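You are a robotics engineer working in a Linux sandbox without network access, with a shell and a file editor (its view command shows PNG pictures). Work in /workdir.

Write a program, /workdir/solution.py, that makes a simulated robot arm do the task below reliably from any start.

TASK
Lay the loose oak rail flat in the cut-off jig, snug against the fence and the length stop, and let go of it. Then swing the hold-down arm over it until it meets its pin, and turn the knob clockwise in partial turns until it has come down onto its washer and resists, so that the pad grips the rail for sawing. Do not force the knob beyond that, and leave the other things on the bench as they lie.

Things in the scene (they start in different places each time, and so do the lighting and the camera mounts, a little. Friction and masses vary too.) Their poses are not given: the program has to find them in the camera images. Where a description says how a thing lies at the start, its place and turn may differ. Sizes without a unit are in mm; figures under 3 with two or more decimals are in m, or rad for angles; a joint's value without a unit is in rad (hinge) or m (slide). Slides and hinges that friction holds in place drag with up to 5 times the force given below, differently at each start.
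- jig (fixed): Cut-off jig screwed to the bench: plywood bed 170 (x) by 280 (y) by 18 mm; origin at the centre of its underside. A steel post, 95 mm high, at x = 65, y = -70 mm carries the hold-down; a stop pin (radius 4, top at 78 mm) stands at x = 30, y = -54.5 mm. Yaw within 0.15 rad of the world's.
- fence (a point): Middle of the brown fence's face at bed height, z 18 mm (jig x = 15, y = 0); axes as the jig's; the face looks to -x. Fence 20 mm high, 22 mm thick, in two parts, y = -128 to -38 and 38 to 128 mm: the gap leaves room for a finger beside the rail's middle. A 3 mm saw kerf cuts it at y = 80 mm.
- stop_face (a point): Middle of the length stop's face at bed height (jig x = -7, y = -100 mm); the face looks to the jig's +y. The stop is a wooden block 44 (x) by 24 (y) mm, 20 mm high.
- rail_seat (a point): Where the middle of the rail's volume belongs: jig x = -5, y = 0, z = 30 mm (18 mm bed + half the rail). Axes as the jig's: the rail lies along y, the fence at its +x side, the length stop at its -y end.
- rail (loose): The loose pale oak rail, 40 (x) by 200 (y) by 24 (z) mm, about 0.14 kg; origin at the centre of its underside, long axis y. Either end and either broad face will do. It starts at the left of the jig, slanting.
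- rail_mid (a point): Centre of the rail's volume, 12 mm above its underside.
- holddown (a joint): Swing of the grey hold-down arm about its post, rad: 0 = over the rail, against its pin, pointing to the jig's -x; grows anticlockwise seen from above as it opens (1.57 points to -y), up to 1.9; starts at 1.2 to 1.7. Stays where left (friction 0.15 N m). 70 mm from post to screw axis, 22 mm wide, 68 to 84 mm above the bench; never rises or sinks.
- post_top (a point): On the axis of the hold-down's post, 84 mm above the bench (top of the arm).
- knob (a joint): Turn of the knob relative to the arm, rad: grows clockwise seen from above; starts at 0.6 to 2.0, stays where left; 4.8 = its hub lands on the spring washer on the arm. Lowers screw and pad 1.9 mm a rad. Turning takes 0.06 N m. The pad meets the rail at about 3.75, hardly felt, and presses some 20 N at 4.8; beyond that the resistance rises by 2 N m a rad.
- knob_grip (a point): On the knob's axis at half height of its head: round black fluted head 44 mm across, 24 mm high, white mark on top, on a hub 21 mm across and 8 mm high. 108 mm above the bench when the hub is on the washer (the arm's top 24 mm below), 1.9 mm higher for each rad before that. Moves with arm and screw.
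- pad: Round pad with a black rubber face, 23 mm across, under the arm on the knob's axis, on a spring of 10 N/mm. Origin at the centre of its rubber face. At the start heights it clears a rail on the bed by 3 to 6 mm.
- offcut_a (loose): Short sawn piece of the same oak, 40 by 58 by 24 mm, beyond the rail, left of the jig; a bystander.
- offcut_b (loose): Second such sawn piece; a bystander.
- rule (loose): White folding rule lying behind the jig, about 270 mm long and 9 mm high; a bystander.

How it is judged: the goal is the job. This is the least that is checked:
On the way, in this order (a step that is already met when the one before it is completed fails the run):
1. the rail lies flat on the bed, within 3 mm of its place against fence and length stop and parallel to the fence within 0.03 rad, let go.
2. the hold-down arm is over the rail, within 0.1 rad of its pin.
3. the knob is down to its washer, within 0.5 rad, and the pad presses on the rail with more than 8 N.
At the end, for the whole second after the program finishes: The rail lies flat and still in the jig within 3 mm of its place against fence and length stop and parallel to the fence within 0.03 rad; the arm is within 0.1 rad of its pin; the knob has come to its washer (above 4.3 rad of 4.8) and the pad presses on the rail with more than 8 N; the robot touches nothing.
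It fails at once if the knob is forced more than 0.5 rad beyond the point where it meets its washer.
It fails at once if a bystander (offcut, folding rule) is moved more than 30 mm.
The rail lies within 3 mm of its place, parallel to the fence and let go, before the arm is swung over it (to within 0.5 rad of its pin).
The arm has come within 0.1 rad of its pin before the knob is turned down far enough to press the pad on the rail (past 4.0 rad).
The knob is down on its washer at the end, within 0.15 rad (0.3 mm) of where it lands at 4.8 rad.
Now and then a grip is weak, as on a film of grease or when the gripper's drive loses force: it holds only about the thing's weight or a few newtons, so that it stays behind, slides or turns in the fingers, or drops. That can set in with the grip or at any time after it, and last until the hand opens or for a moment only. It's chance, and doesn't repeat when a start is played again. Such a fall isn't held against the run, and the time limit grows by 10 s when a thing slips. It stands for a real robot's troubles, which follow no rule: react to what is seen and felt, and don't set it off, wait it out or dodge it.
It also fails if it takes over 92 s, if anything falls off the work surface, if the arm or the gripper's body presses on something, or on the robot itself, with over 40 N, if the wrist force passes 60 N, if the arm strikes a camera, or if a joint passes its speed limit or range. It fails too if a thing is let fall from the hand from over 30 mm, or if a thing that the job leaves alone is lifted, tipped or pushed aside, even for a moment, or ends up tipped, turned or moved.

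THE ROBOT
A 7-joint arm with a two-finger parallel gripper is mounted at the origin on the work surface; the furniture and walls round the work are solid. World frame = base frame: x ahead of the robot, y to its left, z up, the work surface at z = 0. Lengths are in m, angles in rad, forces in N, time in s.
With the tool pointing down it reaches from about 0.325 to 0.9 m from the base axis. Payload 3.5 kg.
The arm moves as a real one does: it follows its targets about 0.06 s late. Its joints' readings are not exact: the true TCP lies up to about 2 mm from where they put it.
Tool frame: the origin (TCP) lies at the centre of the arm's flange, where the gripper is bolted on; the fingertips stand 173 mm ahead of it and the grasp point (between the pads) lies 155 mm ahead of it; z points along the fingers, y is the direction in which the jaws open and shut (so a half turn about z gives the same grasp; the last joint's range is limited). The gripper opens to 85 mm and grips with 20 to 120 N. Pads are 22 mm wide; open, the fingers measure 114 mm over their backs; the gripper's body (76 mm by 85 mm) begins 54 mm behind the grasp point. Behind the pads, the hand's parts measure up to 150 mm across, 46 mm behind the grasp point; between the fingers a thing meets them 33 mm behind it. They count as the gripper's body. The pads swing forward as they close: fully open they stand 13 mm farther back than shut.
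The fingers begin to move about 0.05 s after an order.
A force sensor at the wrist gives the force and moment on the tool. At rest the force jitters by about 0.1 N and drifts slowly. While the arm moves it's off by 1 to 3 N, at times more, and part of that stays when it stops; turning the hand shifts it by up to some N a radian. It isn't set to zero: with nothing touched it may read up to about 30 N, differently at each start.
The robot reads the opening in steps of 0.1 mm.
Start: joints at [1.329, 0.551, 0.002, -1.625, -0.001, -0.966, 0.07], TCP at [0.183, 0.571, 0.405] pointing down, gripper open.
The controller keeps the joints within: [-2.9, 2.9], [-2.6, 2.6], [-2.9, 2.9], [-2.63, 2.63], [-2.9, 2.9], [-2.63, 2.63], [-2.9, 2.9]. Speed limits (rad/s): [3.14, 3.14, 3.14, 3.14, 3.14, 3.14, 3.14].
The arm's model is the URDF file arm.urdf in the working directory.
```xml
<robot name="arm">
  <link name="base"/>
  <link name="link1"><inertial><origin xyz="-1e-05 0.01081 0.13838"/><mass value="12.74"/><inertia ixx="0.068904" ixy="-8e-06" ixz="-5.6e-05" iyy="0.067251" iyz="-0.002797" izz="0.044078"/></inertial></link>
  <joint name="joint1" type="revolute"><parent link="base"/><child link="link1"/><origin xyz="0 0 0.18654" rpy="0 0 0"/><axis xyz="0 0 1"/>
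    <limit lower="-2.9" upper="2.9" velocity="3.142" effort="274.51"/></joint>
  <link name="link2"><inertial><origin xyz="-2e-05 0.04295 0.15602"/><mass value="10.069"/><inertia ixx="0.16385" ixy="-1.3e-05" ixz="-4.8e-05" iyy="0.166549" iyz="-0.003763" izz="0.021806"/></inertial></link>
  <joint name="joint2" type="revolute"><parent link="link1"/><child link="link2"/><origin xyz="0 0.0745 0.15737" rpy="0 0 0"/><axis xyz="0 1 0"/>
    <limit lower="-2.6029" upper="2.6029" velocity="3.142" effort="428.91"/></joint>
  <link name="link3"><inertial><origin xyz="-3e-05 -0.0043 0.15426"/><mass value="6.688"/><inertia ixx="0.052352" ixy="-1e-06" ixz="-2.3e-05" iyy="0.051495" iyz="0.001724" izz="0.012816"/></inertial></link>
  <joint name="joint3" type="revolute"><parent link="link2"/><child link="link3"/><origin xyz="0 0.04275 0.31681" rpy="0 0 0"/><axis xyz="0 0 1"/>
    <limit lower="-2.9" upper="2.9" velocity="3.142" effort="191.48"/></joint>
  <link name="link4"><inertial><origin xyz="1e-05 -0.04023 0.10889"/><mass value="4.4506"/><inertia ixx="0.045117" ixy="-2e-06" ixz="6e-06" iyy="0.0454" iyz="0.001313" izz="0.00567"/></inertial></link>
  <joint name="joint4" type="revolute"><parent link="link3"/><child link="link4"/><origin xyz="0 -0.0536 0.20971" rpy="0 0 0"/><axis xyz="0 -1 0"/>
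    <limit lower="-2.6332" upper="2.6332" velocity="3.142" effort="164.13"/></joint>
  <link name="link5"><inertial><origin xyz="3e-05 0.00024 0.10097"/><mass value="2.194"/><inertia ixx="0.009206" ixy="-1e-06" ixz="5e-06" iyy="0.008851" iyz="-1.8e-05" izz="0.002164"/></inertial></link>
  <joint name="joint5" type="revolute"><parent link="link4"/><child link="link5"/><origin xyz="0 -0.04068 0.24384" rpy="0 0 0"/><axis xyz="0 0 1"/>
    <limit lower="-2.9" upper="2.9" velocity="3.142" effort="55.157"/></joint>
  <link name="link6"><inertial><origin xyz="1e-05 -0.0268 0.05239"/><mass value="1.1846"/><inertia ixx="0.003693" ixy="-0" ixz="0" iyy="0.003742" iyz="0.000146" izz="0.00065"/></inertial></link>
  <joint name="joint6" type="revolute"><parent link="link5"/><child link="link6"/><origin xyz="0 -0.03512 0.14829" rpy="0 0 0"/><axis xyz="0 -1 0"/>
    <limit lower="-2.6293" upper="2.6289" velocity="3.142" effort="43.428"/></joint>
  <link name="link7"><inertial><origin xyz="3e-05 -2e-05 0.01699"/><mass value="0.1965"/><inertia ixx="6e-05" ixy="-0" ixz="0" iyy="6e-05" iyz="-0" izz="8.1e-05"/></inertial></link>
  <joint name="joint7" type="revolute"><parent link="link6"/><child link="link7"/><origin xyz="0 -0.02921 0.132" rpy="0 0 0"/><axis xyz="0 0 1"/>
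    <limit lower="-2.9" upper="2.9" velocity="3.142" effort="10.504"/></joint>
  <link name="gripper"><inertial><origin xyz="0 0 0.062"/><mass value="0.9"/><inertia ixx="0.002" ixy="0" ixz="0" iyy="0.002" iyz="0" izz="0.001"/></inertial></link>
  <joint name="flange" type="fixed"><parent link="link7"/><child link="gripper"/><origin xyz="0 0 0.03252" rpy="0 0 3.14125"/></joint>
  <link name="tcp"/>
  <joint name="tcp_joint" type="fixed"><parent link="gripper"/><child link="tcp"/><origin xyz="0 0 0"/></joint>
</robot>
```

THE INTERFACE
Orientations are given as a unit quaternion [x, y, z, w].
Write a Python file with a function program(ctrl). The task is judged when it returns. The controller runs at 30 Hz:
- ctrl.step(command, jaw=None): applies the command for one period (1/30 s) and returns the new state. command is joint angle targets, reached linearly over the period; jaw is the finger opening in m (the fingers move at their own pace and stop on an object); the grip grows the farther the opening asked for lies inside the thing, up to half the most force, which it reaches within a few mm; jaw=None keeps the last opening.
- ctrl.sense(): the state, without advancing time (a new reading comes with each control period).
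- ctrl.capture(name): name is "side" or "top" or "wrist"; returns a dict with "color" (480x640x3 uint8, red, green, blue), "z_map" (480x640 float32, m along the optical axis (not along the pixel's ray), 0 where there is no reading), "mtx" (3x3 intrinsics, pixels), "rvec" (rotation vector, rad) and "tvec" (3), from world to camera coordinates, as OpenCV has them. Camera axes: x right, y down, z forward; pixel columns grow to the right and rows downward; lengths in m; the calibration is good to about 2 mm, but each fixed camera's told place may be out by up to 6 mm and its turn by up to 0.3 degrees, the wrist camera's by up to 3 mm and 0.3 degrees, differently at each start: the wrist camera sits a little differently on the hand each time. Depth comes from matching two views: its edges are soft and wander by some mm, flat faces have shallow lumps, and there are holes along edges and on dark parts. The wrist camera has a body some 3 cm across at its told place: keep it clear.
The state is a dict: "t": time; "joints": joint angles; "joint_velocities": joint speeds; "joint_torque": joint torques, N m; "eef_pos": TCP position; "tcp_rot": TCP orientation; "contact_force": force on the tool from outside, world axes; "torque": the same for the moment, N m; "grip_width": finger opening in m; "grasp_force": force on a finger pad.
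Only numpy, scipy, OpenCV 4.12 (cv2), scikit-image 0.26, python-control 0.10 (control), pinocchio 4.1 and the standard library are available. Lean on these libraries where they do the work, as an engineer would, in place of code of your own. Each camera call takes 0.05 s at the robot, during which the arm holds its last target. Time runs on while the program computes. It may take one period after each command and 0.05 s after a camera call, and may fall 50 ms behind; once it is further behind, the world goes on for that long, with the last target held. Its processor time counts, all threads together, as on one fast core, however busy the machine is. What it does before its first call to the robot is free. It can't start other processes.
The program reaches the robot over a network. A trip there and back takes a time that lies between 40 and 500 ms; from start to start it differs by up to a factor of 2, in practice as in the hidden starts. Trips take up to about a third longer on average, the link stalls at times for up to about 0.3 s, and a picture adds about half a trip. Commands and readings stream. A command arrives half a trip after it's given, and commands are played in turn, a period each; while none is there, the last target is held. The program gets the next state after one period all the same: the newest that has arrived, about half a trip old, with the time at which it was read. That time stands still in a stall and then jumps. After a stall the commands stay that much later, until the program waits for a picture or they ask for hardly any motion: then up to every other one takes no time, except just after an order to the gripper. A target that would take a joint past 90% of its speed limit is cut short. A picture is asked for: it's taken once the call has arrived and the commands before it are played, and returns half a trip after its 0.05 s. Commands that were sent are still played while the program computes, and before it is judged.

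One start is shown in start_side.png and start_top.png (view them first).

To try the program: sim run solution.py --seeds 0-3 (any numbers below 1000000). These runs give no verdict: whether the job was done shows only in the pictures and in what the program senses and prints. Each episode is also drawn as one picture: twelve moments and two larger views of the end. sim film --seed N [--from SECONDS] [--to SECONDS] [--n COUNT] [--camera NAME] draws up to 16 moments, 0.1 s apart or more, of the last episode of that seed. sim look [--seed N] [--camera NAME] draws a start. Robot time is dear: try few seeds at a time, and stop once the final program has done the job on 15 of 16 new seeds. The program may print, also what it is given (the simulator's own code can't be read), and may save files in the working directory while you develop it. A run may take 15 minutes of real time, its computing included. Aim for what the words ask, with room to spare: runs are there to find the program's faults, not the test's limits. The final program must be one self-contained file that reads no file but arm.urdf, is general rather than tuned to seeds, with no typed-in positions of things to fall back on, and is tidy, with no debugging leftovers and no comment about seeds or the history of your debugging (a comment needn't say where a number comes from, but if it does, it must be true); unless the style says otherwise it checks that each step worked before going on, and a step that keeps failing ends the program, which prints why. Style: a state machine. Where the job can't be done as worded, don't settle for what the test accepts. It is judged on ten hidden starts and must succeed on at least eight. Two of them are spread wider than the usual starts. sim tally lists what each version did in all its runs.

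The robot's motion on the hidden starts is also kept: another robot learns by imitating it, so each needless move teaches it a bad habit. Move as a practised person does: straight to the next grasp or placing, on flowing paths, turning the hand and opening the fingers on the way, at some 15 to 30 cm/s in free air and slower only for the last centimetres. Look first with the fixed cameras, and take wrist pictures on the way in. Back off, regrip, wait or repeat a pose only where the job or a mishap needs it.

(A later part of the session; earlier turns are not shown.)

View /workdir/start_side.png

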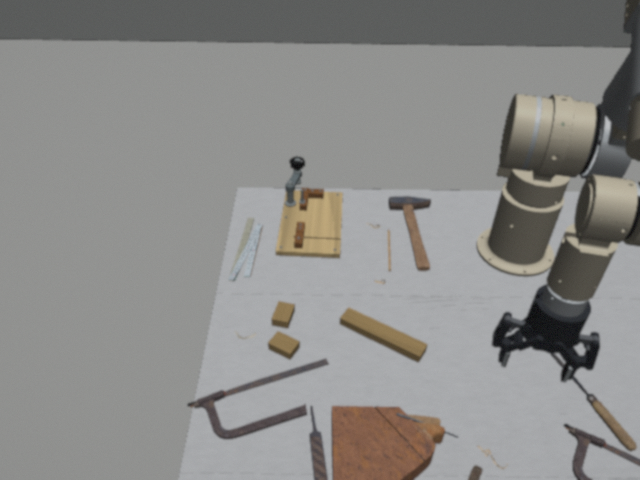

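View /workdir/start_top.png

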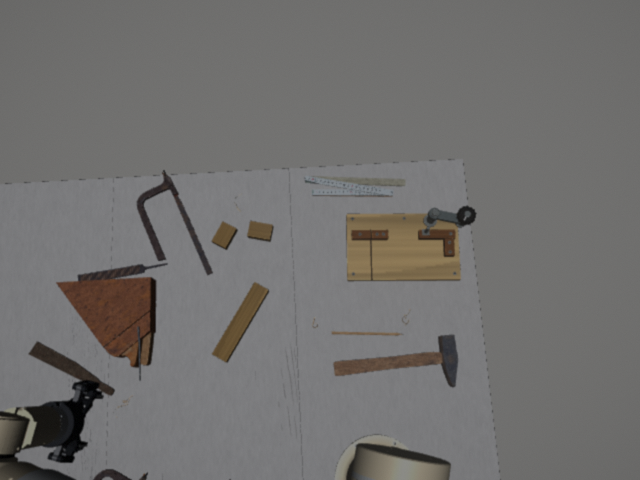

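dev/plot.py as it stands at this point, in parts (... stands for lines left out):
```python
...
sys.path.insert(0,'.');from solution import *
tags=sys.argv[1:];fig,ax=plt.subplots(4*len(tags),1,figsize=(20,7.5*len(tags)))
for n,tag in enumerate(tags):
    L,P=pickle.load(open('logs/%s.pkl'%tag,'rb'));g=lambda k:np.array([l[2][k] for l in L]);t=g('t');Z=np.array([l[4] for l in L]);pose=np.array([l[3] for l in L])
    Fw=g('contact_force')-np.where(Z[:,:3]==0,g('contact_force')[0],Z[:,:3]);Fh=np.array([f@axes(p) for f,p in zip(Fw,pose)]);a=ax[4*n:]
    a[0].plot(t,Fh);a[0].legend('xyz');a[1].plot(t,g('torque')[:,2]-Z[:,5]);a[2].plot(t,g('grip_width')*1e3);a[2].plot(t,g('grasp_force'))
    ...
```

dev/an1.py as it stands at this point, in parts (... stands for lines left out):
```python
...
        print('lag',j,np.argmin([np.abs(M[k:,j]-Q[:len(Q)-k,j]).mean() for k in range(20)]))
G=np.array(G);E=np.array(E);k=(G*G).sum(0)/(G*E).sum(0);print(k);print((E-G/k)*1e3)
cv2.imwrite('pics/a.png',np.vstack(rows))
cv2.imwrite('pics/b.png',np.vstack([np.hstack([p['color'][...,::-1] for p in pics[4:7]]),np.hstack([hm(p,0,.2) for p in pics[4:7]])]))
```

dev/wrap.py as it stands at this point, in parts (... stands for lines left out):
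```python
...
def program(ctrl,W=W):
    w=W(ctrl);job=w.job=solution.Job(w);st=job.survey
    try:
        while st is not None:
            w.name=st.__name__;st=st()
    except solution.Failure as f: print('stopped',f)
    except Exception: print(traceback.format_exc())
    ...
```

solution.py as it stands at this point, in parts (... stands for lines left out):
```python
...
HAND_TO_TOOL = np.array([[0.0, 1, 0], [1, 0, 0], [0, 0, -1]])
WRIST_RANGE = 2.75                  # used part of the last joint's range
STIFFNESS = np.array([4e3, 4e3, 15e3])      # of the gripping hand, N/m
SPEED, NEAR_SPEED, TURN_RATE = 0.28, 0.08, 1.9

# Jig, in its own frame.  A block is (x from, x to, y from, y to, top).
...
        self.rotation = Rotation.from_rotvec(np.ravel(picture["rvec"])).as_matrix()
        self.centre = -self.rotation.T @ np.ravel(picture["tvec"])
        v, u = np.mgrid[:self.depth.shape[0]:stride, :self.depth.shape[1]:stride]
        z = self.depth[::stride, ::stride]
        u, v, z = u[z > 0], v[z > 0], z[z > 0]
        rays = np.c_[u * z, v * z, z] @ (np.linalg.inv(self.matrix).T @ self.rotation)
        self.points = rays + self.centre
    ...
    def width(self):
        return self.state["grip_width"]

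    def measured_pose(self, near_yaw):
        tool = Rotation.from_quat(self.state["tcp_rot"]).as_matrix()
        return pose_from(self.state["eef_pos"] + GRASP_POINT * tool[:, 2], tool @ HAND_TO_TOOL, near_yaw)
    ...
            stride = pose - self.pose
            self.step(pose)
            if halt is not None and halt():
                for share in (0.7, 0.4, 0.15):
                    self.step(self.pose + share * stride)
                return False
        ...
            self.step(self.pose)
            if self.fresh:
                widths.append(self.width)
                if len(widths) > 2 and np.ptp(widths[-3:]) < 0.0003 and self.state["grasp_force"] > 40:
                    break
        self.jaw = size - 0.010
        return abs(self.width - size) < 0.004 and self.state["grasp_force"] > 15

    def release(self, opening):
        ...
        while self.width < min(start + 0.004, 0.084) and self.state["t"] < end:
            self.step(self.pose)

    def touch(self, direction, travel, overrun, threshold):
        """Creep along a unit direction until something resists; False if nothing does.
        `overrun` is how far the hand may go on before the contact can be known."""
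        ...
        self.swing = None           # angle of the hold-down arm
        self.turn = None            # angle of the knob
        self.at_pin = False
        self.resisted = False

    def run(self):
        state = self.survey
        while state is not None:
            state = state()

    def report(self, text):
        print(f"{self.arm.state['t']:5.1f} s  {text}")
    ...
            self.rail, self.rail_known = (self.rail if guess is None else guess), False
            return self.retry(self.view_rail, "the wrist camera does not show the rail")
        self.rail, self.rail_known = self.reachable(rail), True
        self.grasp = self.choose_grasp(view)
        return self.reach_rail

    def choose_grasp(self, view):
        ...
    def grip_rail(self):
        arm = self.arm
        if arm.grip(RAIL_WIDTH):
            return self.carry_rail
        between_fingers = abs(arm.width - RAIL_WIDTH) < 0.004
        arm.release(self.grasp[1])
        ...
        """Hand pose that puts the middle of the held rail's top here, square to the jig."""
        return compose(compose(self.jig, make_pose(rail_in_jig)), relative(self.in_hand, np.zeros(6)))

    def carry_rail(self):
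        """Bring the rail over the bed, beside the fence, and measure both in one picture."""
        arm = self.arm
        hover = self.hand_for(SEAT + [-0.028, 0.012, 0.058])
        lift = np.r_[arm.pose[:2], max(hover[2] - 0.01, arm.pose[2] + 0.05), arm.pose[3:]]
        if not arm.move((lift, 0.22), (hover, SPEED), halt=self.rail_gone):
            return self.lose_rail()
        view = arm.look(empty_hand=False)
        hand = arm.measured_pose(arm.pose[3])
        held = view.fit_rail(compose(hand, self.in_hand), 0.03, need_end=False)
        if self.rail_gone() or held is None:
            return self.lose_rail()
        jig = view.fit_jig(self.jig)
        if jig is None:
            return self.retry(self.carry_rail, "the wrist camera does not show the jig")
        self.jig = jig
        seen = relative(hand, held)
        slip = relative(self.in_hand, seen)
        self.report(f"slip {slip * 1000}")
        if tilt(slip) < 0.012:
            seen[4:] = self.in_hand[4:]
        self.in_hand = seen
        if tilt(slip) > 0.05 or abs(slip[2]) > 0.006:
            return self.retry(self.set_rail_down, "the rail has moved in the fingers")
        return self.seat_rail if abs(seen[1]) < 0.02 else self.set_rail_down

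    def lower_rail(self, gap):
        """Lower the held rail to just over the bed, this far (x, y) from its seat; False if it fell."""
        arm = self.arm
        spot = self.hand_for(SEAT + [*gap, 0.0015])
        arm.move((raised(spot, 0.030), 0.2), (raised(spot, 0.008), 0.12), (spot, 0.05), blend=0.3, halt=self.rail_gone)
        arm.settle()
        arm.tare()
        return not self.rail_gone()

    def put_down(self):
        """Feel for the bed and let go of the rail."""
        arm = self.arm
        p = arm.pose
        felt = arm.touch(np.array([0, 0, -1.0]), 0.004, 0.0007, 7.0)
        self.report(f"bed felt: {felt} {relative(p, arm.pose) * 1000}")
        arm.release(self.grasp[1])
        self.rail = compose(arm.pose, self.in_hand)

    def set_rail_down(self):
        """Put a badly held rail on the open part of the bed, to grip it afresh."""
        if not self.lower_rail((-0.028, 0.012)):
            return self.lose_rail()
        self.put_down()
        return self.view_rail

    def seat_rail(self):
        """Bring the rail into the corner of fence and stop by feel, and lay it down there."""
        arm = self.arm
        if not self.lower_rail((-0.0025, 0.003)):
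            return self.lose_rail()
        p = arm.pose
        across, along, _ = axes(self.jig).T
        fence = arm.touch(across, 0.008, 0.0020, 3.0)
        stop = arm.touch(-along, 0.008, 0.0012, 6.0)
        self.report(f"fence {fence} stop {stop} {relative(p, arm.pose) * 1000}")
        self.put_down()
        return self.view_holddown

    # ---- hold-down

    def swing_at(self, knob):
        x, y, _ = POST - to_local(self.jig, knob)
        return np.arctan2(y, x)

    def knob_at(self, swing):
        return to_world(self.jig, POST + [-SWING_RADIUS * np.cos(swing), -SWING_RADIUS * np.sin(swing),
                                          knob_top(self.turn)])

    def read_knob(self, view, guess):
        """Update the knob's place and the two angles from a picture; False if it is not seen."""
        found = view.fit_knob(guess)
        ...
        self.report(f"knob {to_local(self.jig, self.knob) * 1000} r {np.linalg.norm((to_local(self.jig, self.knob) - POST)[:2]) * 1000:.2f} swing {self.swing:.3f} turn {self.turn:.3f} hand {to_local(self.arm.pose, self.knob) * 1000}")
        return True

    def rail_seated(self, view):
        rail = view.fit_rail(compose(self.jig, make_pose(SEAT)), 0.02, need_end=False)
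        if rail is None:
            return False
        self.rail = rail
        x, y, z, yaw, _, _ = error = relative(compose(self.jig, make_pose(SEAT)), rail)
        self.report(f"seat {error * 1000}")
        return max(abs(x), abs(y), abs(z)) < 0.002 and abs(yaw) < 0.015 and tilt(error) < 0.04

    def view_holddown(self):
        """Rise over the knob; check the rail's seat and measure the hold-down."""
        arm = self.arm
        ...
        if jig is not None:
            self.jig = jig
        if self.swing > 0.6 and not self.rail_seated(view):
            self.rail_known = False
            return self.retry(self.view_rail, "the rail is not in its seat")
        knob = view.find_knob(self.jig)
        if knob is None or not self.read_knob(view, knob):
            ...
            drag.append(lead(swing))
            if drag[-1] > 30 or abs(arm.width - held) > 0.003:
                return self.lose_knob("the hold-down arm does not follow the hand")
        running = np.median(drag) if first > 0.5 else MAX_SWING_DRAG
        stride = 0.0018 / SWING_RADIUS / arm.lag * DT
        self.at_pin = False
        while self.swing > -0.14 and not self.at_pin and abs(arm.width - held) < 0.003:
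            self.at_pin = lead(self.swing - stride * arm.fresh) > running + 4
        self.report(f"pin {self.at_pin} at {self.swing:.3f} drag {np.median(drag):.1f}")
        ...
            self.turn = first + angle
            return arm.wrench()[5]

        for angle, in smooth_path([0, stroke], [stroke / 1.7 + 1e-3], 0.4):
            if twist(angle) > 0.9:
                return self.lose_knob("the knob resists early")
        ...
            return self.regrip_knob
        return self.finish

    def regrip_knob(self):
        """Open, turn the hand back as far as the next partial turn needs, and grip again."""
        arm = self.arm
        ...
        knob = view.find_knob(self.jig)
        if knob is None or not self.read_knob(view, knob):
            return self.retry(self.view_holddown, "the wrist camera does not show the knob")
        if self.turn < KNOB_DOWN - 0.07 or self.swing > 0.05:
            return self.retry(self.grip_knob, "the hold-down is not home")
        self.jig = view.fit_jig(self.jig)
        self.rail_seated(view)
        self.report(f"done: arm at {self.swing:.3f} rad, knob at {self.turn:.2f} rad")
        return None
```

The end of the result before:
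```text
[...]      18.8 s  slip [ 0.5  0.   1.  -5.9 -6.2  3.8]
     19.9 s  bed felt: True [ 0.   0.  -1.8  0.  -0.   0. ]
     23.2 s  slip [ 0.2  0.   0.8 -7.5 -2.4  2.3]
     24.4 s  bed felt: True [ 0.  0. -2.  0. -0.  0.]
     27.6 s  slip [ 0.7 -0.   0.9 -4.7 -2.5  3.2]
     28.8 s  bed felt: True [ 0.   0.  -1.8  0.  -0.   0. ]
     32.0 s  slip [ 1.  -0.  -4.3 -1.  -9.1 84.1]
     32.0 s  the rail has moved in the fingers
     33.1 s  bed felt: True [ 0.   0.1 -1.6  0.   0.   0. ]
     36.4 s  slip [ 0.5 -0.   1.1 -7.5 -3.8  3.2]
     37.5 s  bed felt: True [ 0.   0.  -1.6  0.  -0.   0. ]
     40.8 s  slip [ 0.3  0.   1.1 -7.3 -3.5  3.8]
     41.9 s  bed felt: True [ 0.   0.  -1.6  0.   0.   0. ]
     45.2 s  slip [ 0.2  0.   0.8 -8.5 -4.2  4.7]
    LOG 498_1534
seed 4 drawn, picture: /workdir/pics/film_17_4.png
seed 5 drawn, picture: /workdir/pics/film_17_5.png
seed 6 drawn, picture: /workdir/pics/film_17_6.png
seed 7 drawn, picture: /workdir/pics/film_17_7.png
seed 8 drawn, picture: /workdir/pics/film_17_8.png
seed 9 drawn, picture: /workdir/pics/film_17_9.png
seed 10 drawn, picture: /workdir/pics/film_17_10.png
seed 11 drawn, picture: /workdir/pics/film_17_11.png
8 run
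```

```bash
cd /workdir; ls -la logs; python - <<'E'
import pickle,numpy as np,cv2,sys
sys.path.insert(0,'.');from solution import *
import matplotlib.pyplot as plt
np.set_printoptions(precision=1,suppress=True,linewidth=160)
fig,ax=plt.subplots(4,4,figsize=(20,14))
ev=[('498_1534',43,46),('498_1534',29.5,33.5),('544_1433',27,30),('511_1435',31,34)]
for n,(tag,a,b) in enumerate(ev):
    L,P=pickle.load(open('logs/%s.pkl'%tag,'rb'));L=[l for l in L if a<l[2]['t']<b];g=lambda k:np.array([l[2][k] for l in L]);t=g('t')
    ax[0,n].plot(t,g('contact_force')-g('contact_force')[0]);ax[1,n].plot(t,g('grip_width')*1e3,'.-');ax[1,n].plot(t,g('grasp_force'),'.-');ax[2,n].plot(t,g('eef_pos')[:,2]-.155);ax[2,n].plot(t,[l[3][2] for l in L]);ax[3,n].plot(t,g('torque')-g('torque')[0])
for a in ax.flat:a.grid()
plt.tight_layout();plt.savefig('pics/b.png',dpi=90)
L,P=pickle.load(open('logs/498_1534.pkl','rb'))
v=View(P[1][1],2);s=P[1][2];g=make_pose([*(s['eef_pos'][:2]),.024],[l for l in L if l[5]=='view_rail' and l[2]['t']<3][-1][3][3]);r=v.fit_rail(g,.025)
x,y,z=to_local(r,v.points).T;m=(z>-.019)&(z<.09)&(abs(x)>.024)&(abs(x)<.08)&(abs(y)<.05);print(m.sum(),np.c_[x,y,z][m][::5]*1e3)
E
python dev/plot.py 571_1432 511_1435
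```

View /workdir/pics/b.png

View /workdir/pics/a.png

```text
total 475696
drwxr-xr-x 2 agent agent     4096 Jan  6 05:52 .
drwxr-xr-x 8 agent agent     4096 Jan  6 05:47 ..
-rw-r--r-- 1 agent agent 46199864 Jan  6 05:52 498_1534.pkl
-rw-r--r-- 1 agent agent 67108864 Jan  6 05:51 505_1434.pkl
-rw-r--r-- 1 agent agent 39618554 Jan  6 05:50 511_1435.pkl
-rw-r--r-- 1 agent agent 15640608 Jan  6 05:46 513_1260.pkl
-rw-r--r-- 1 agent agent 15480634 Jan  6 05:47 515_1345.pkl
-rw-r--r-- 1 agent agent 67108864 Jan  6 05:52 521_1525.pkl
-rw-r--r-- 1 agent agent 15622380 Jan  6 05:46 525_1259.pkl
-rw-r--r-- 1 agent agent 15464782 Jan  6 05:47 528_1344.pkl
-rw-r--r-- 1 agent agent 55129088 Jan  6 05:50 544_1433.pkl
-rw-r--r-- 1 agent agent 67108864 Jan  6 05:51 564_1467.pkl
-rw-r--r-- 1 agent agent 67108864 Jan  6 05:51 566_1499.pkl
-rw-r--r-- 1 agent agent 15491701 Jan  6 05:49 571_1432.pkl
65 [[-75.9 -38.1 -17.8]
 [-61.6 -22.7  20.5]
 [-59.1 -32.5  -1.5]
 [ 57.8 -35.5  -2.5]
 [-58.8 -36.4  -4.5]
 [-51.2 -22.1  31.9]
 [ 65.7 -43.2  -5.5]
 [ 43.1 -38.9  10.3]
 [ 31.8 -13.6  67.7]
 [-42.4 -10.7  75.8]
 [-63.2  -7.6  85.8]
 [ 76.1 -47.7  17.7]
 [-43.5 -21.2  69.6]]
```

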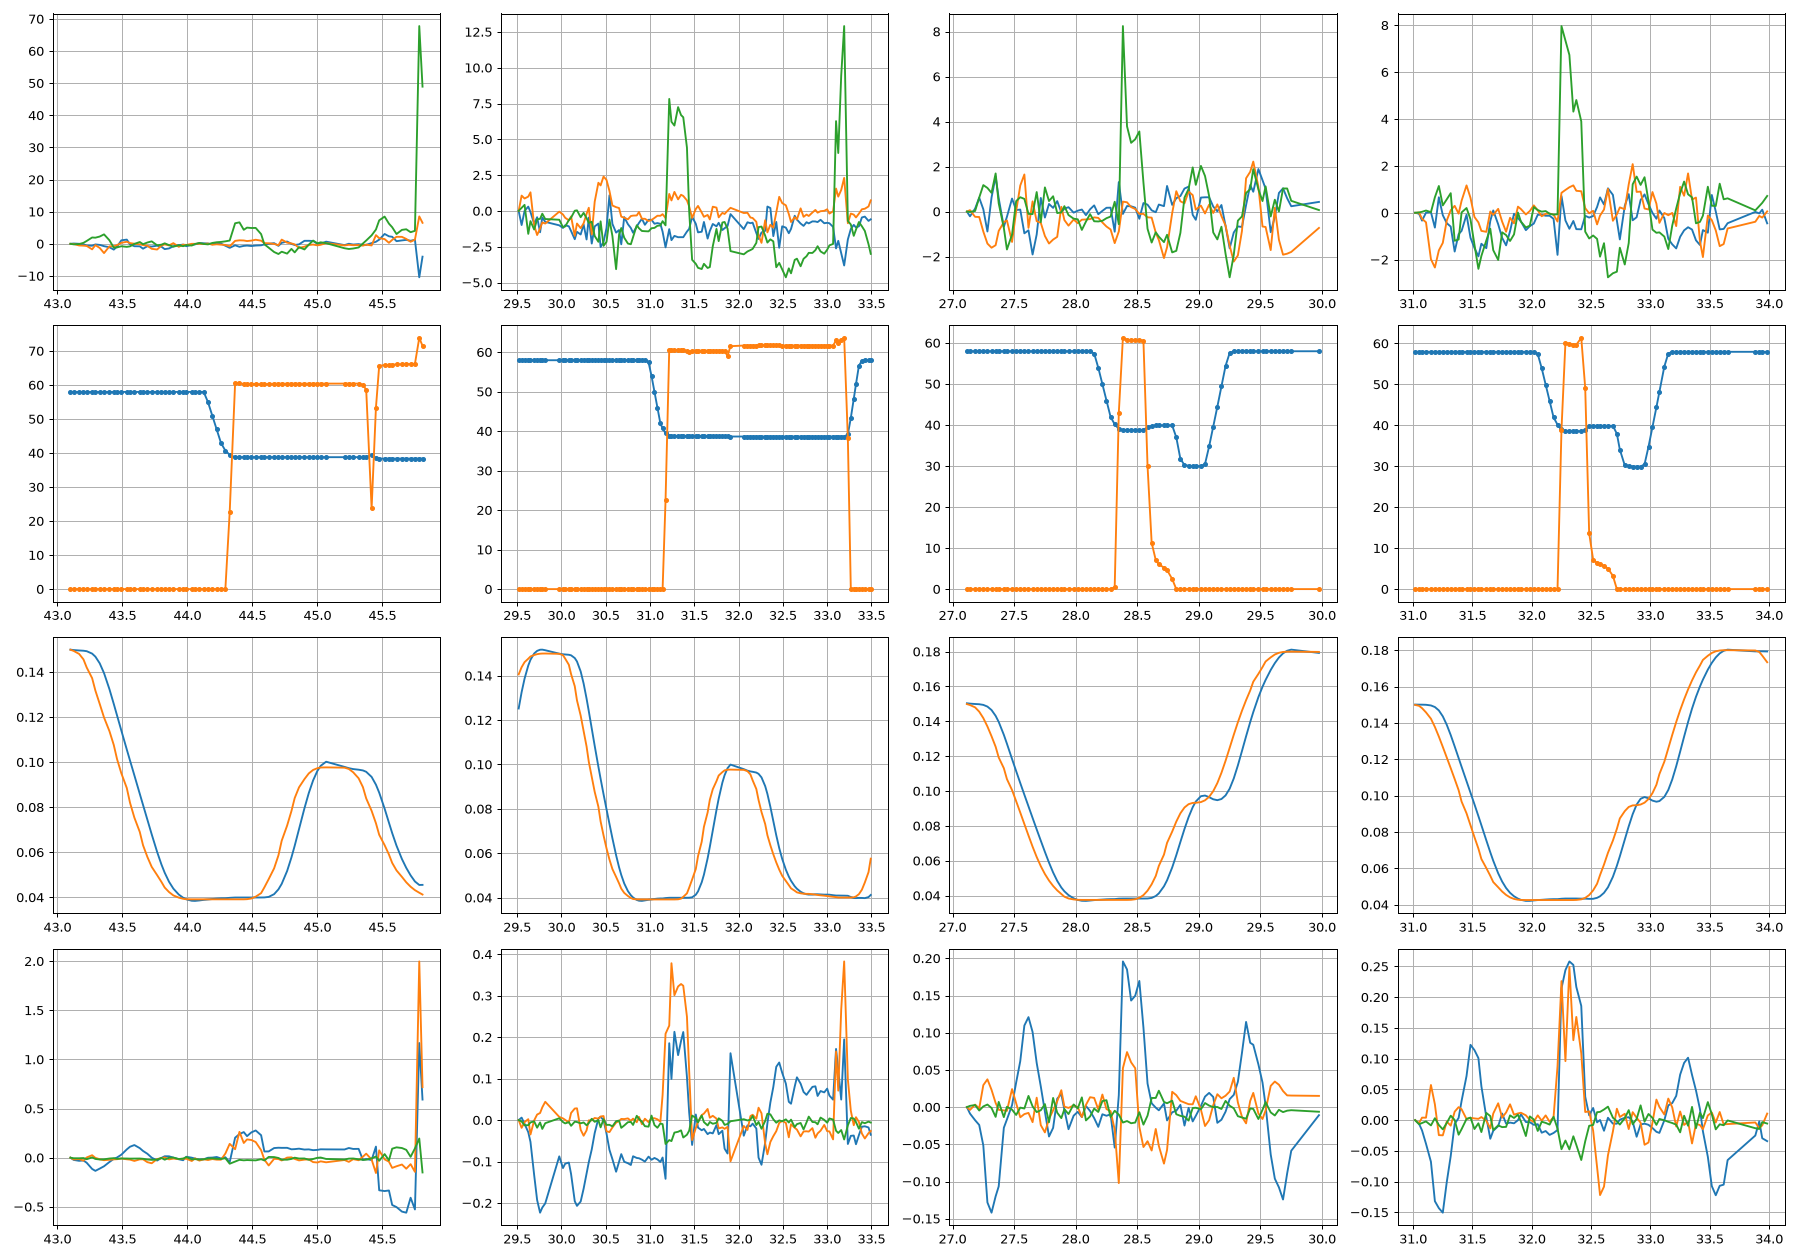

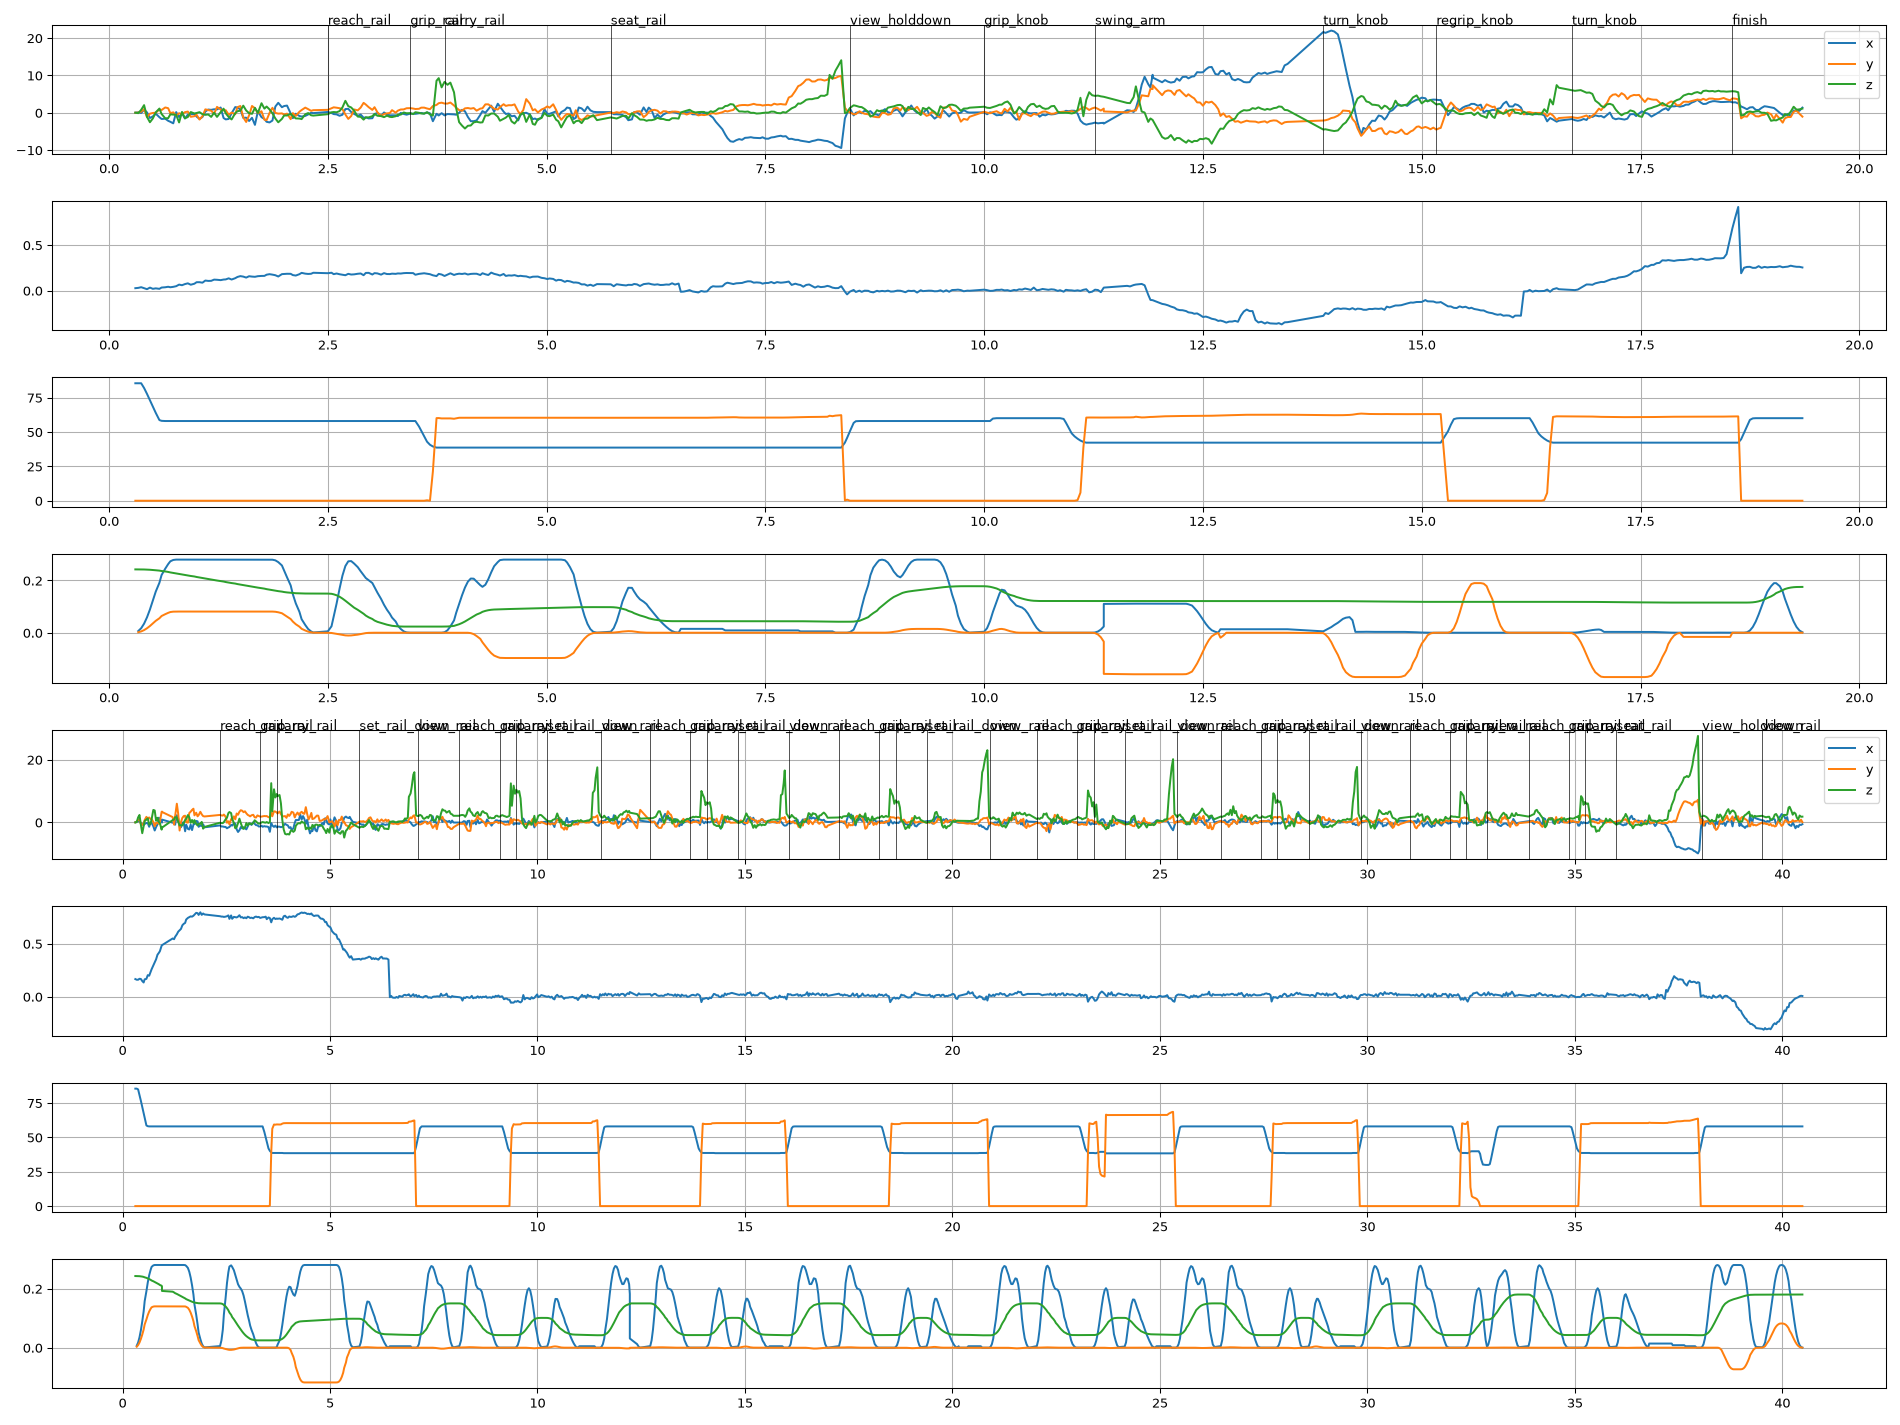

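```bash
cd /workdir; cat > dev/ed3.py <<'E'
s=open('solution.py').read()
def sub(a,b,new):
    global s
    i=s.index(a);j=s.index(b,i);s=s[:i]+new+s[j:]
def rep(a,b):
    global s
    assert a in s,a
    s=s.replace(a,b)
rep('''        z = self.depth[::stride, ::stride]
''','''        # Readings smeared across a large step in depth lie in mid-air: leave them out of the cloud.
        patch = np.ones((5, 5), np.uint8)
        step = cv2.dilate(self.depth, patch) - cv2.erode(np.where(self.depth > 0, self.depth, np.inf), patch)
        z = np.where(step < 0.04, self.depth, 0)[::stride, ::stride]
''')
rep('''    def measured_pose(''','''    @property
    def squeeze(self):
        return self.state["grasp_force"]

    def measured_pose(''')
rep('self.state["grasp_force"] > 40','self.squeeze > FIRM_GRIP')
rep('self.state["grasp_force"] > 15','self.squeeze > FIRM_GRIP')
rep("SPEED, NEAR_SPEED, TURN_RATE =","FIRM_GRIP = 40.0                    # pad force of a sound grip\nSPEED, NEAR_SPEED, TURN_RATE =")
rep("for share in (0.7, 0.4, 0.15):","for share in (0.5, 0.15):")
sub('    def touch(','    def look(','''    def touch(self, direction, least, most, overrun, threshold):
        """Creep along a unit direction until something resists; False if nothing does within `most`.
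        Short of `least`, rubbing is the likelier cause, and it takes twice the force to stop.
        `overrun` is how far the hand may go on before a contact can be known."""
        start, before = self.pose, self.wrench()[:3]
        distance, waited = 0.0, 0.0
        while (before - self.wrench()[:3]) @ direction < threshold * (2 if distance < least else 1):
            if waited > self.lag or self.width < self.jaw + 0.004:
                return False
            if self.fresh:
                waited += DT * (distance >= most)
                distance = min(distance + overrun / self.lag * DT, most)
            self.step(start + np.r_[distance * direction, 0, 0, 0])
        return True

''')
rep('''        self.grasp = self.choose_grasp(view)
''','''        if self.seated(rail):
            return self.view_holddown
        if tilt(rail) < 0.03:
            self.rail[4:] = 0
        self.grasp = self.choose_grasp(view)
''')
sub('    def carry_rail(','    # ---- hold-down','''    def carry_rail(self):
        """Bring the rail over the open part of the bed."""
        arm = self.arm
        hover = self.hand_for(SEAT + [*OPEN_BED, 0.052])
        lift = np.r_[arm.pose[:2], max(hover[2] - 0.005, arm.pose[2] + 0.05), arm.pose[3:]]
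        if not arm.move((lift, 0.22), (hover, SPEED), halt=self.rail_gone):
            return self.lose_rail()
        return self.view_jig

    def view_jig(self):
        """Measure the jig, and the rail in the fingers, in one picture."""
        arm = self.arm
        view = arm.look(empty_hand=False)
        hand = arm.measured_pose(arm.pose[3])
        held = view.fit_rail(compose(hand, self.in_hand), 0.03, need_end=False)
        if self.rail_gone():
            return self.lose_rail()
        jig = view.fit_jig(self.jig)
        if jig is None:
            return self.retry(self.view_jig, "the wrist camera does not show the jig")
        self.jig = jig
        if held is None or arm.squeeze < FIRM_GRIP:
            return self.retry(self.set_rail_down, "the rail is slipping in the fingers")
        _, along, height, _, _, roll = relative(hand, held)     # the pads fix the other three
        sunk = self.in_hand[2] - height
        self.report(f"slip {relative(self.in_hand, relative(hand, held)) * 1000} in hand {self.in_hand * 1000}")
        self.in_hand = np.array([0, along, height, 0, 0, roll if abs(roll) > 0.012 else 0])
        if abs(roll) > 0.05 or sunk > 0.005:
            return self.retry(self.set_rail_down, "the rail is slipping in the fingers")
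        if abs(along) > 0.02:
            return self.retry(self.set_rail_down, "the rail is held too far from its middle for the fence's gap")
        return self.seat_rail

    def seat_rail(self):
        """Lower the rail to just over the bed, feel for fence, stop and bed in turn, and let go."""
        arm = self.arm
        spot = self.hand_for(SEAT + [-0.003, 0.003, 0.0015])
        squeeze, load = arm.squeeze, arm.wrench()[2]
        if not arm.move((raised(spot, 0.024), 0.18), (raised(spot, 0.009), 0.07), (spot, 0.04), blend=0.27,
                        halt=lambda: abs(arm.squeeze - squeeze) > 2 or arm.wrench(1)[2] > load + 10):
            return self.retry(self.set_rail_down, "the rail is slipping in the fingers")
        arm.settle()
        p = arm.pose
        across, along, up = axes(self.jig).T
        felt = (arm.touch(across, 0.003, 0.010, 0.0018, 2.5)
                and arm.touch(-along, 0.004, 0.010, 0.0012, 5.0)
                and arm.touch(-up, 0.0005, 0.004, 0.0006, 5.0))
        self.report(f"felt {felt} {relative(p, arm.pose) * 1000}")
        self.let_go()
        return self.view_holddown if felt else self.retry(self.view_rail, "fence, stop or bed was not felt")

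    def set_rail_down(self):
        """Feel the way down with a rail that may hang low in the fingers, to grip it afresh."""
        arm = self.arm
        floor = self.jig[2] + SEAT[2] - self.in_hand[2]
        level = np.r_[arm.pose[:2], min(arm.pose[2], floor + TIP_DEPTH + 0.010), arm.pose[3:]]
        load = arm.wrench()[2]
        arm.move((level, NEAR_SPEED), blend=0.2, halt=lambda: self.rail_gone() or arm.wrench(1)[2] > load + 10)
        if arm.wrench(1)[2] < load + 12:
            arm.touch(np.array([0, 0, -1.0]), 0, max(arm.pose[2] - floor + 0.001, 0), 0.0012, 11.0)
        if self.rail_gone():
            return self.lose_rail()
        self.let_go()
        return self.view_rail

    def let_go(self):
        self.arm.release(self.grasp[1])
        self.rail = make_pose(to_world(self.arm.pose, self.in_hand[:3]), self.arm.pose[3])

    def seated(self, rail):
        error = relative(compose(self.jig, make_pose(SEAT)), rail)
        self.report(f"seat {error * 1000}")
        return abs(error[:3]).max() < 0.0018 and abs(wrap(error[3], np.pi)) < 0.015 and tilt(error) < 0.04

''')
sub('    def rail_seated(','    def view_holddown','''    def rail_seated(self, view):
        rail = view.fit_rail(compose(self.jig, make_pose(SEAT)), 0.02, need_end=False)
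        return rail is not None and self.seated(rail)

''')
rep('''            self.rail_known = False
            return self.retry(self.view_rail, "the rail is not in its seat")''','''            return self.retry(self.view_rail, "the rail is not in its seat")''')
rep("POST = ","OPEN_BED = (-0.028, 0.012)                      # from the seat to where the rail clears fence and stop well\nPOST = ")
rep("running = np.median(drag) if first > 0.5 else MAX_SWING_DRAG","running = np.mean(drag[-12:]) if first > 0.5 else MAX_SWING_DRAG")
rep("stride = 0.0018 / SWING_RADIUS","stride = 0.0025 / SWING_RADIUS")
rep("self.swing > -0.14 and","self.swing > -0.22 and")
sub("        for angle, in smooth_path([0, stroke]","    def regrip_knob",'''        # The moment's zero wanders as the hand turns, so only a quick rise counts as resistance.
        moments = []
        for angle, in smooth_path([0, stroke], [stroke / 1.7 + 1e-3], 0.4):
            moments.append(twist(angle))
            if moments[-1] > min(moments[-6:]) + 0.6:
                return self.lose_knob("the knob resists early")
        if not last:
            return self.regrip_knob
        stride = min(0.16, 0.026 / arm.lag) * DT
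        moments = []
        while self.turn < KNOB_DOWN + 0.2:
            moments.append(twist(self.turn - first + stride * arm.fresh))
            if moments[-1] > min(moments[-20:]) + 0.15:
                self.report(f"resisted at {self.turn:.3f}")
                return self.finish
        self.read_knob(arm.look(empty_hand=False), self.knob_at(0))
        return self.retry(self.regrip_knob, "the knob slipped in the fingers")

''')
rep("        self.resisted = False\n","")
rep("KNOB_DOWN - 0.07","KNOB_DOWN - 0.05")
rep('''        state = self.survey
        while state is not None:
            state = state()
''','''        state, visits = self.survey, Counter()
        while state is not None:
            visits[state.__name__] += 1
            if visits[state.__name__] > 8:
                raise Failure(f"the step {state.__name__} keeps coming up without progress")
            state = state()
''')
rep("self.jig = view.fit_jig(self.jig)\n        self.rail_seated(view)","self.jig = view.fit_jig(self.jig)\n        self.rail_seated(view)")
open('solution.py','w').write(s)
E
python dev/ed3.py
python - <<'E'
s=open('dev/wrap.py').read()
s=s.replace("while st is not None:\n","n=0\n        while st is not None and n<45:\n            n+=1\n").replace("(w.L,w.P)","(w.L,w.P[:20])")
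open('dev/wrap.py','w').write(s)
E
rm logs/505* logs/521* logs/564* logs/566*
cat > dev/off2.py <<'E'
import sys;sys.path.insert(0,'.')
from solution import *;import pickle,glob,time
np.set_printoptions(precision=1,suppress=True,linewidth=160)
class C:
    def __init__(s,p,st):s.p=p;s.s=st
    def sense(s):return s.s
    def capture(s,n):return s.p
for f in sorted(glob.glob('logs/*')):
    L,P=pickle.load(open(f,'rb'));c=C(P[0][1],P[0][2]);j=Job(c);t=time.time();j.survey();print(f,'survey %.2f'%(time.time()-t),j.jig*1e3,j.rail*1e3,j.swing)
    for n,p,s,name in P[1:]:
        c.p=p;c.s=s
        if name=='view_rail':
            v=j.arm.look();h=j.arm.measured_pose(0);g=v.find_rail(h,.26,np.arange(0,np.pi,.05),j.jig);r=v.fit_rail(g,.025)
            if r is None: print('  none');continue
            j.rail=r;gr=j.choose_grasp(v);print('  pad',j.arm.pad_offsets[-1]*1e3,'rail',r*1e3,'grasp',relative(r,gr[0])[:3]*1e3,gr[1])
        if name=='carry_rail':
            v=j.arm.look(empty_hand=False);jj=v.fit_jig(j.jig)
            if jj is None: print('   nojig');cv2.imwrite('pics/b.png',p['color'][...,::-1])
            else: j.jig=jj
    sq=[[]]
    for l in L:
        if l[5] in('seat_rail','set_rail_down') and l[3][2]>.047: sq[-1].append(l[2]['grasp_force'])
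        elif sq[-1]: sq.append([])
    print('  squeeze range',np.array([np.ptp(x) for x in sq if x]))
E
python dev/off2.py
```

```text
logs/498_1534.pkl survey 0.14 [ 494.   48.    0. -150.    0.    0.] [407.7 336.6  22.5 770.    0.    0. ] 1.5394359289264028
  pad [ 1.2 -2.4  0. ] rail [416.2 335.1  23.3 793.   -0.2  -3. ] grasp [ 0.  0. -2.] 0.058
  pad [ 1.8 -2.6  0. ] rail [ 468.8   63.4   41.4 3005.9    4.3    3.4] grasp [-0. -0. -2.] 0.058
  pad [ 1.7 -2.5  0. ] rail [ 467.8   63.    41.4 3003.3    3.     3.3] grasp [ 0.  0. -2.] 0.058
  pad [ 1.8 -2.6  0. ] rail [ 467.3   63.2   41.4 2999.1    2.     3.5] grasp [ 0.  0. -2.] 0.058
  pad [ 1.9 -2.6  0. ] rail [ 467.4   64.5   41.3 2999.4    3.8    3.5] grasp [-0. -0. -2.] 0.058
  pad [ 1.5 -2.5  0. ] rail [ 467.8   63.    41.3 3003.9    4.8    3.4] grasp [ 0. -0. -2.] 0.058
  pad [ 1.8 -2.5  0. ] rail [ 467.2   63.2   41.4 3001.1    4.5    3.8] grasp [ 0.  0. -2.] 0.058
  pad [ 1.8 -3.1  0. ] rail [ 466.8   63.7   41.3 2997.7    3.7    3.5] grasp [ 0. -0. -2.] 0.058
  pad [ 1.8 -2.5  0. ] rail [ 467.4   63.    41.4 3004.2    3.4    3.6] grasp [-0. -0. -2.] 0.058
  pad [ 1.6 -2.4  0. ] rail [ 467.6   63.2   41.4 3004.6    4.2    3.9] grasp [-0. -0. -2.] 0.058
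  squeeze range [ 0.   0.   0.   0.   0.   0.   0.   0.   0.  42.4]
logs/511_1435.pkl survey 0.14 [510. -44.   0. -30.   0.   0.] [ 391.   314.3   24.5 1400.     0.     0. ] 1.1655843676363704
  pad [ 1.1 -0.4  0. ] rail [ 392.   313.4   26.7 1378.9    5.7   -1.2] grasp [ 0. -0. -2.] 0.058
  pad [ 0.7 -0.6  0. ] rail [ 477.1  -29.    44.7 3110.8   -6.3    3. ] grasp [ 0. -0. -2.] 0.058
  pad [ 0.7 -0.4  0. ] rail [ 476.7  -28.5   44.7 3110.4   -7.1    2.7] grasp [ 0.  0. -2.] 0.058
  pad [ 1.4 -0.9  0. ] rail [ 476.4  -29.3   44.7 3110.    -7.3    3.3] grasp [-0.  0. -2.] 0.058
  pad [ 0.7 -0.6  0. ] rail [ 476.3  -29.3   44.7 3107.6   -5.3    3.1] grasp [-0.  0. -2.] 0.058
  pad [ 0.8 -1.   0. ] rail [ 476.3  -28.2   44.8 3105.9   -6.3    3.1] grasp [ 0. -0. -2.] 0.058
  pad [ 0.8 -0.5  0. ] rail [ 476.2  -28.4   44.7 3106.    -4.     3. ] grasp [-0. -0. -2.] 0.058
  pad [ 1.2 -0.7  0. ] rail [ 474.1  -29.    44.8 3106.4   -9.     3. ] grasp [-0.  0. -2.] 0.058
  pad [1.4 0.3 0. ] rail [ 505.8  -39.6   44.7 3105.3   -5.7    3.4] grasp [-0. -0. -2.] 0.058
  squeeze range [0.  0.  0.  0.  0.1 0.  0. ]
logs/513_1260.pkl survey 0.13 [518. -76.   0.  30.   0.   0.] [ 361.   249.5   24.3 1260.     0.     0. ] 1.2249033445767208
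  pad [ 0.2 -0.   0. ] rail [ 356.6  255.6   25.6 1257.4    4.6   -1.4] grasp [-0. -0. -2.] 0.058
  squeeze range [0.]
logs/515_1345.pkl survey 0.13 [518. -76.   0.  30.   0.   0.] [ 361.   249.5   24.3 1260.     0.     0. ] 1.2249033445767208
  pad [ 0.2 -0.   0. ] rail [ 356.6  255.6   25.6 1257.4    4.6   -1.4] grasp [-0. -0. -2.] 0.058
  squeeze range [0.]
logs/525_1259.pkl survey 0.14 [ 534.   36.    0. -120.    0.    0.] [478.5 303.4  21.3 910.    0.    0. ] 1.5661175896963508
  pad [ 0.6 -2.3  0. ] rail [475.6 299.   23.4 914.8  -3.8  -1. ] grasp [-0. -0. -2.] 0.058
  squeeze range [0.]
logs/528_1344.pkl survey 0.13 [ 534.   36.    0. -120.    0.    0.] [478.5 303.4  21.3 910.    0.    0. ] 1.5661175896963508
  pad [ 0.6 -2.3  0. ] rail [475.6 299.   23.4 914.8  -3.8  -1. ] grasp [-0. -0. -2.] 0.058
  squeeze range [0.]
logs/544_1433.pkl survey 0.14 [ 542.   72.    0. -150.    0.    0.] [ 351.7  300.6   23.6 1120.     0.     0. ] 1.695190053811449
  pad [-0.1  0.1  0. ] rail [ 353.1  296.1   21.9 1151.7    2.7   -1.7] grasp [ 0.  0. -2.] 0.058
  pad [ 0.3 -0.3  0. ] rail [ 513.6   87.5   39.7 3019.1   -5.4    4. ] grasp [-0. -0. -2.] 0.058
  pad [ 0.2 -0.4  0. ] rail [ 513.4   87.4   39.7 3019.3   -3.7    3.9] grasp [ 0.  0. -2.] 0.058
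  pad [ 0.2 -0.2  0. ] rail [ 513.3   87.6   39.7 3018.5   -3.4    3.6] grasp [ 0. -0. -2.] 0.058
   nojig
  pad [ 0.3 -0.4  0. ] rail [ 514.6   87.4   39.7 3017.9   -3.4    3.9] grasp [-0. -0. -2.] 0.058
  pad [ 0.3 -0.2  0. ] rail [ 513.6   87.6   39.7 3020.6   -6.3    3.8] grasp [-0. -0. -2.] 0.058
  pad [ 0.7 -0.3  0. ] rail [ 511.6   87.1   39.7 3023.    -5.5    3.6] grasp [ 0. -0. -2.] 0.058
  pad [-0.2  0.8  0. ] rail [ 541.2   76.7   39.7 3019.6   -4.7    3.7] grasp [-0.  0. -2.] 0.058
  pad [-0.1  0.9  0. ] rail [ 541.    77.5   39.7 3019.5   -6.7    3.4] grasp [ 0.  0. -2.] 0.058
  squeeze range [0.1 0.  0.  0.  0.  0.  0.  0. ]
logs/571_1432.pkl survey 0.13 [574. -80.   0. -90.   0.   0.] [449.3 222.   23.2 980.    0.    0. ] 1.659938972728912
  pad [-0.9 -0.2  0. ] rail [446.9 222.2  25.5 953.   -2.6  -3.6] grasp [ 0. -0. -2.] 0.058
  squeeze range [0.]
```

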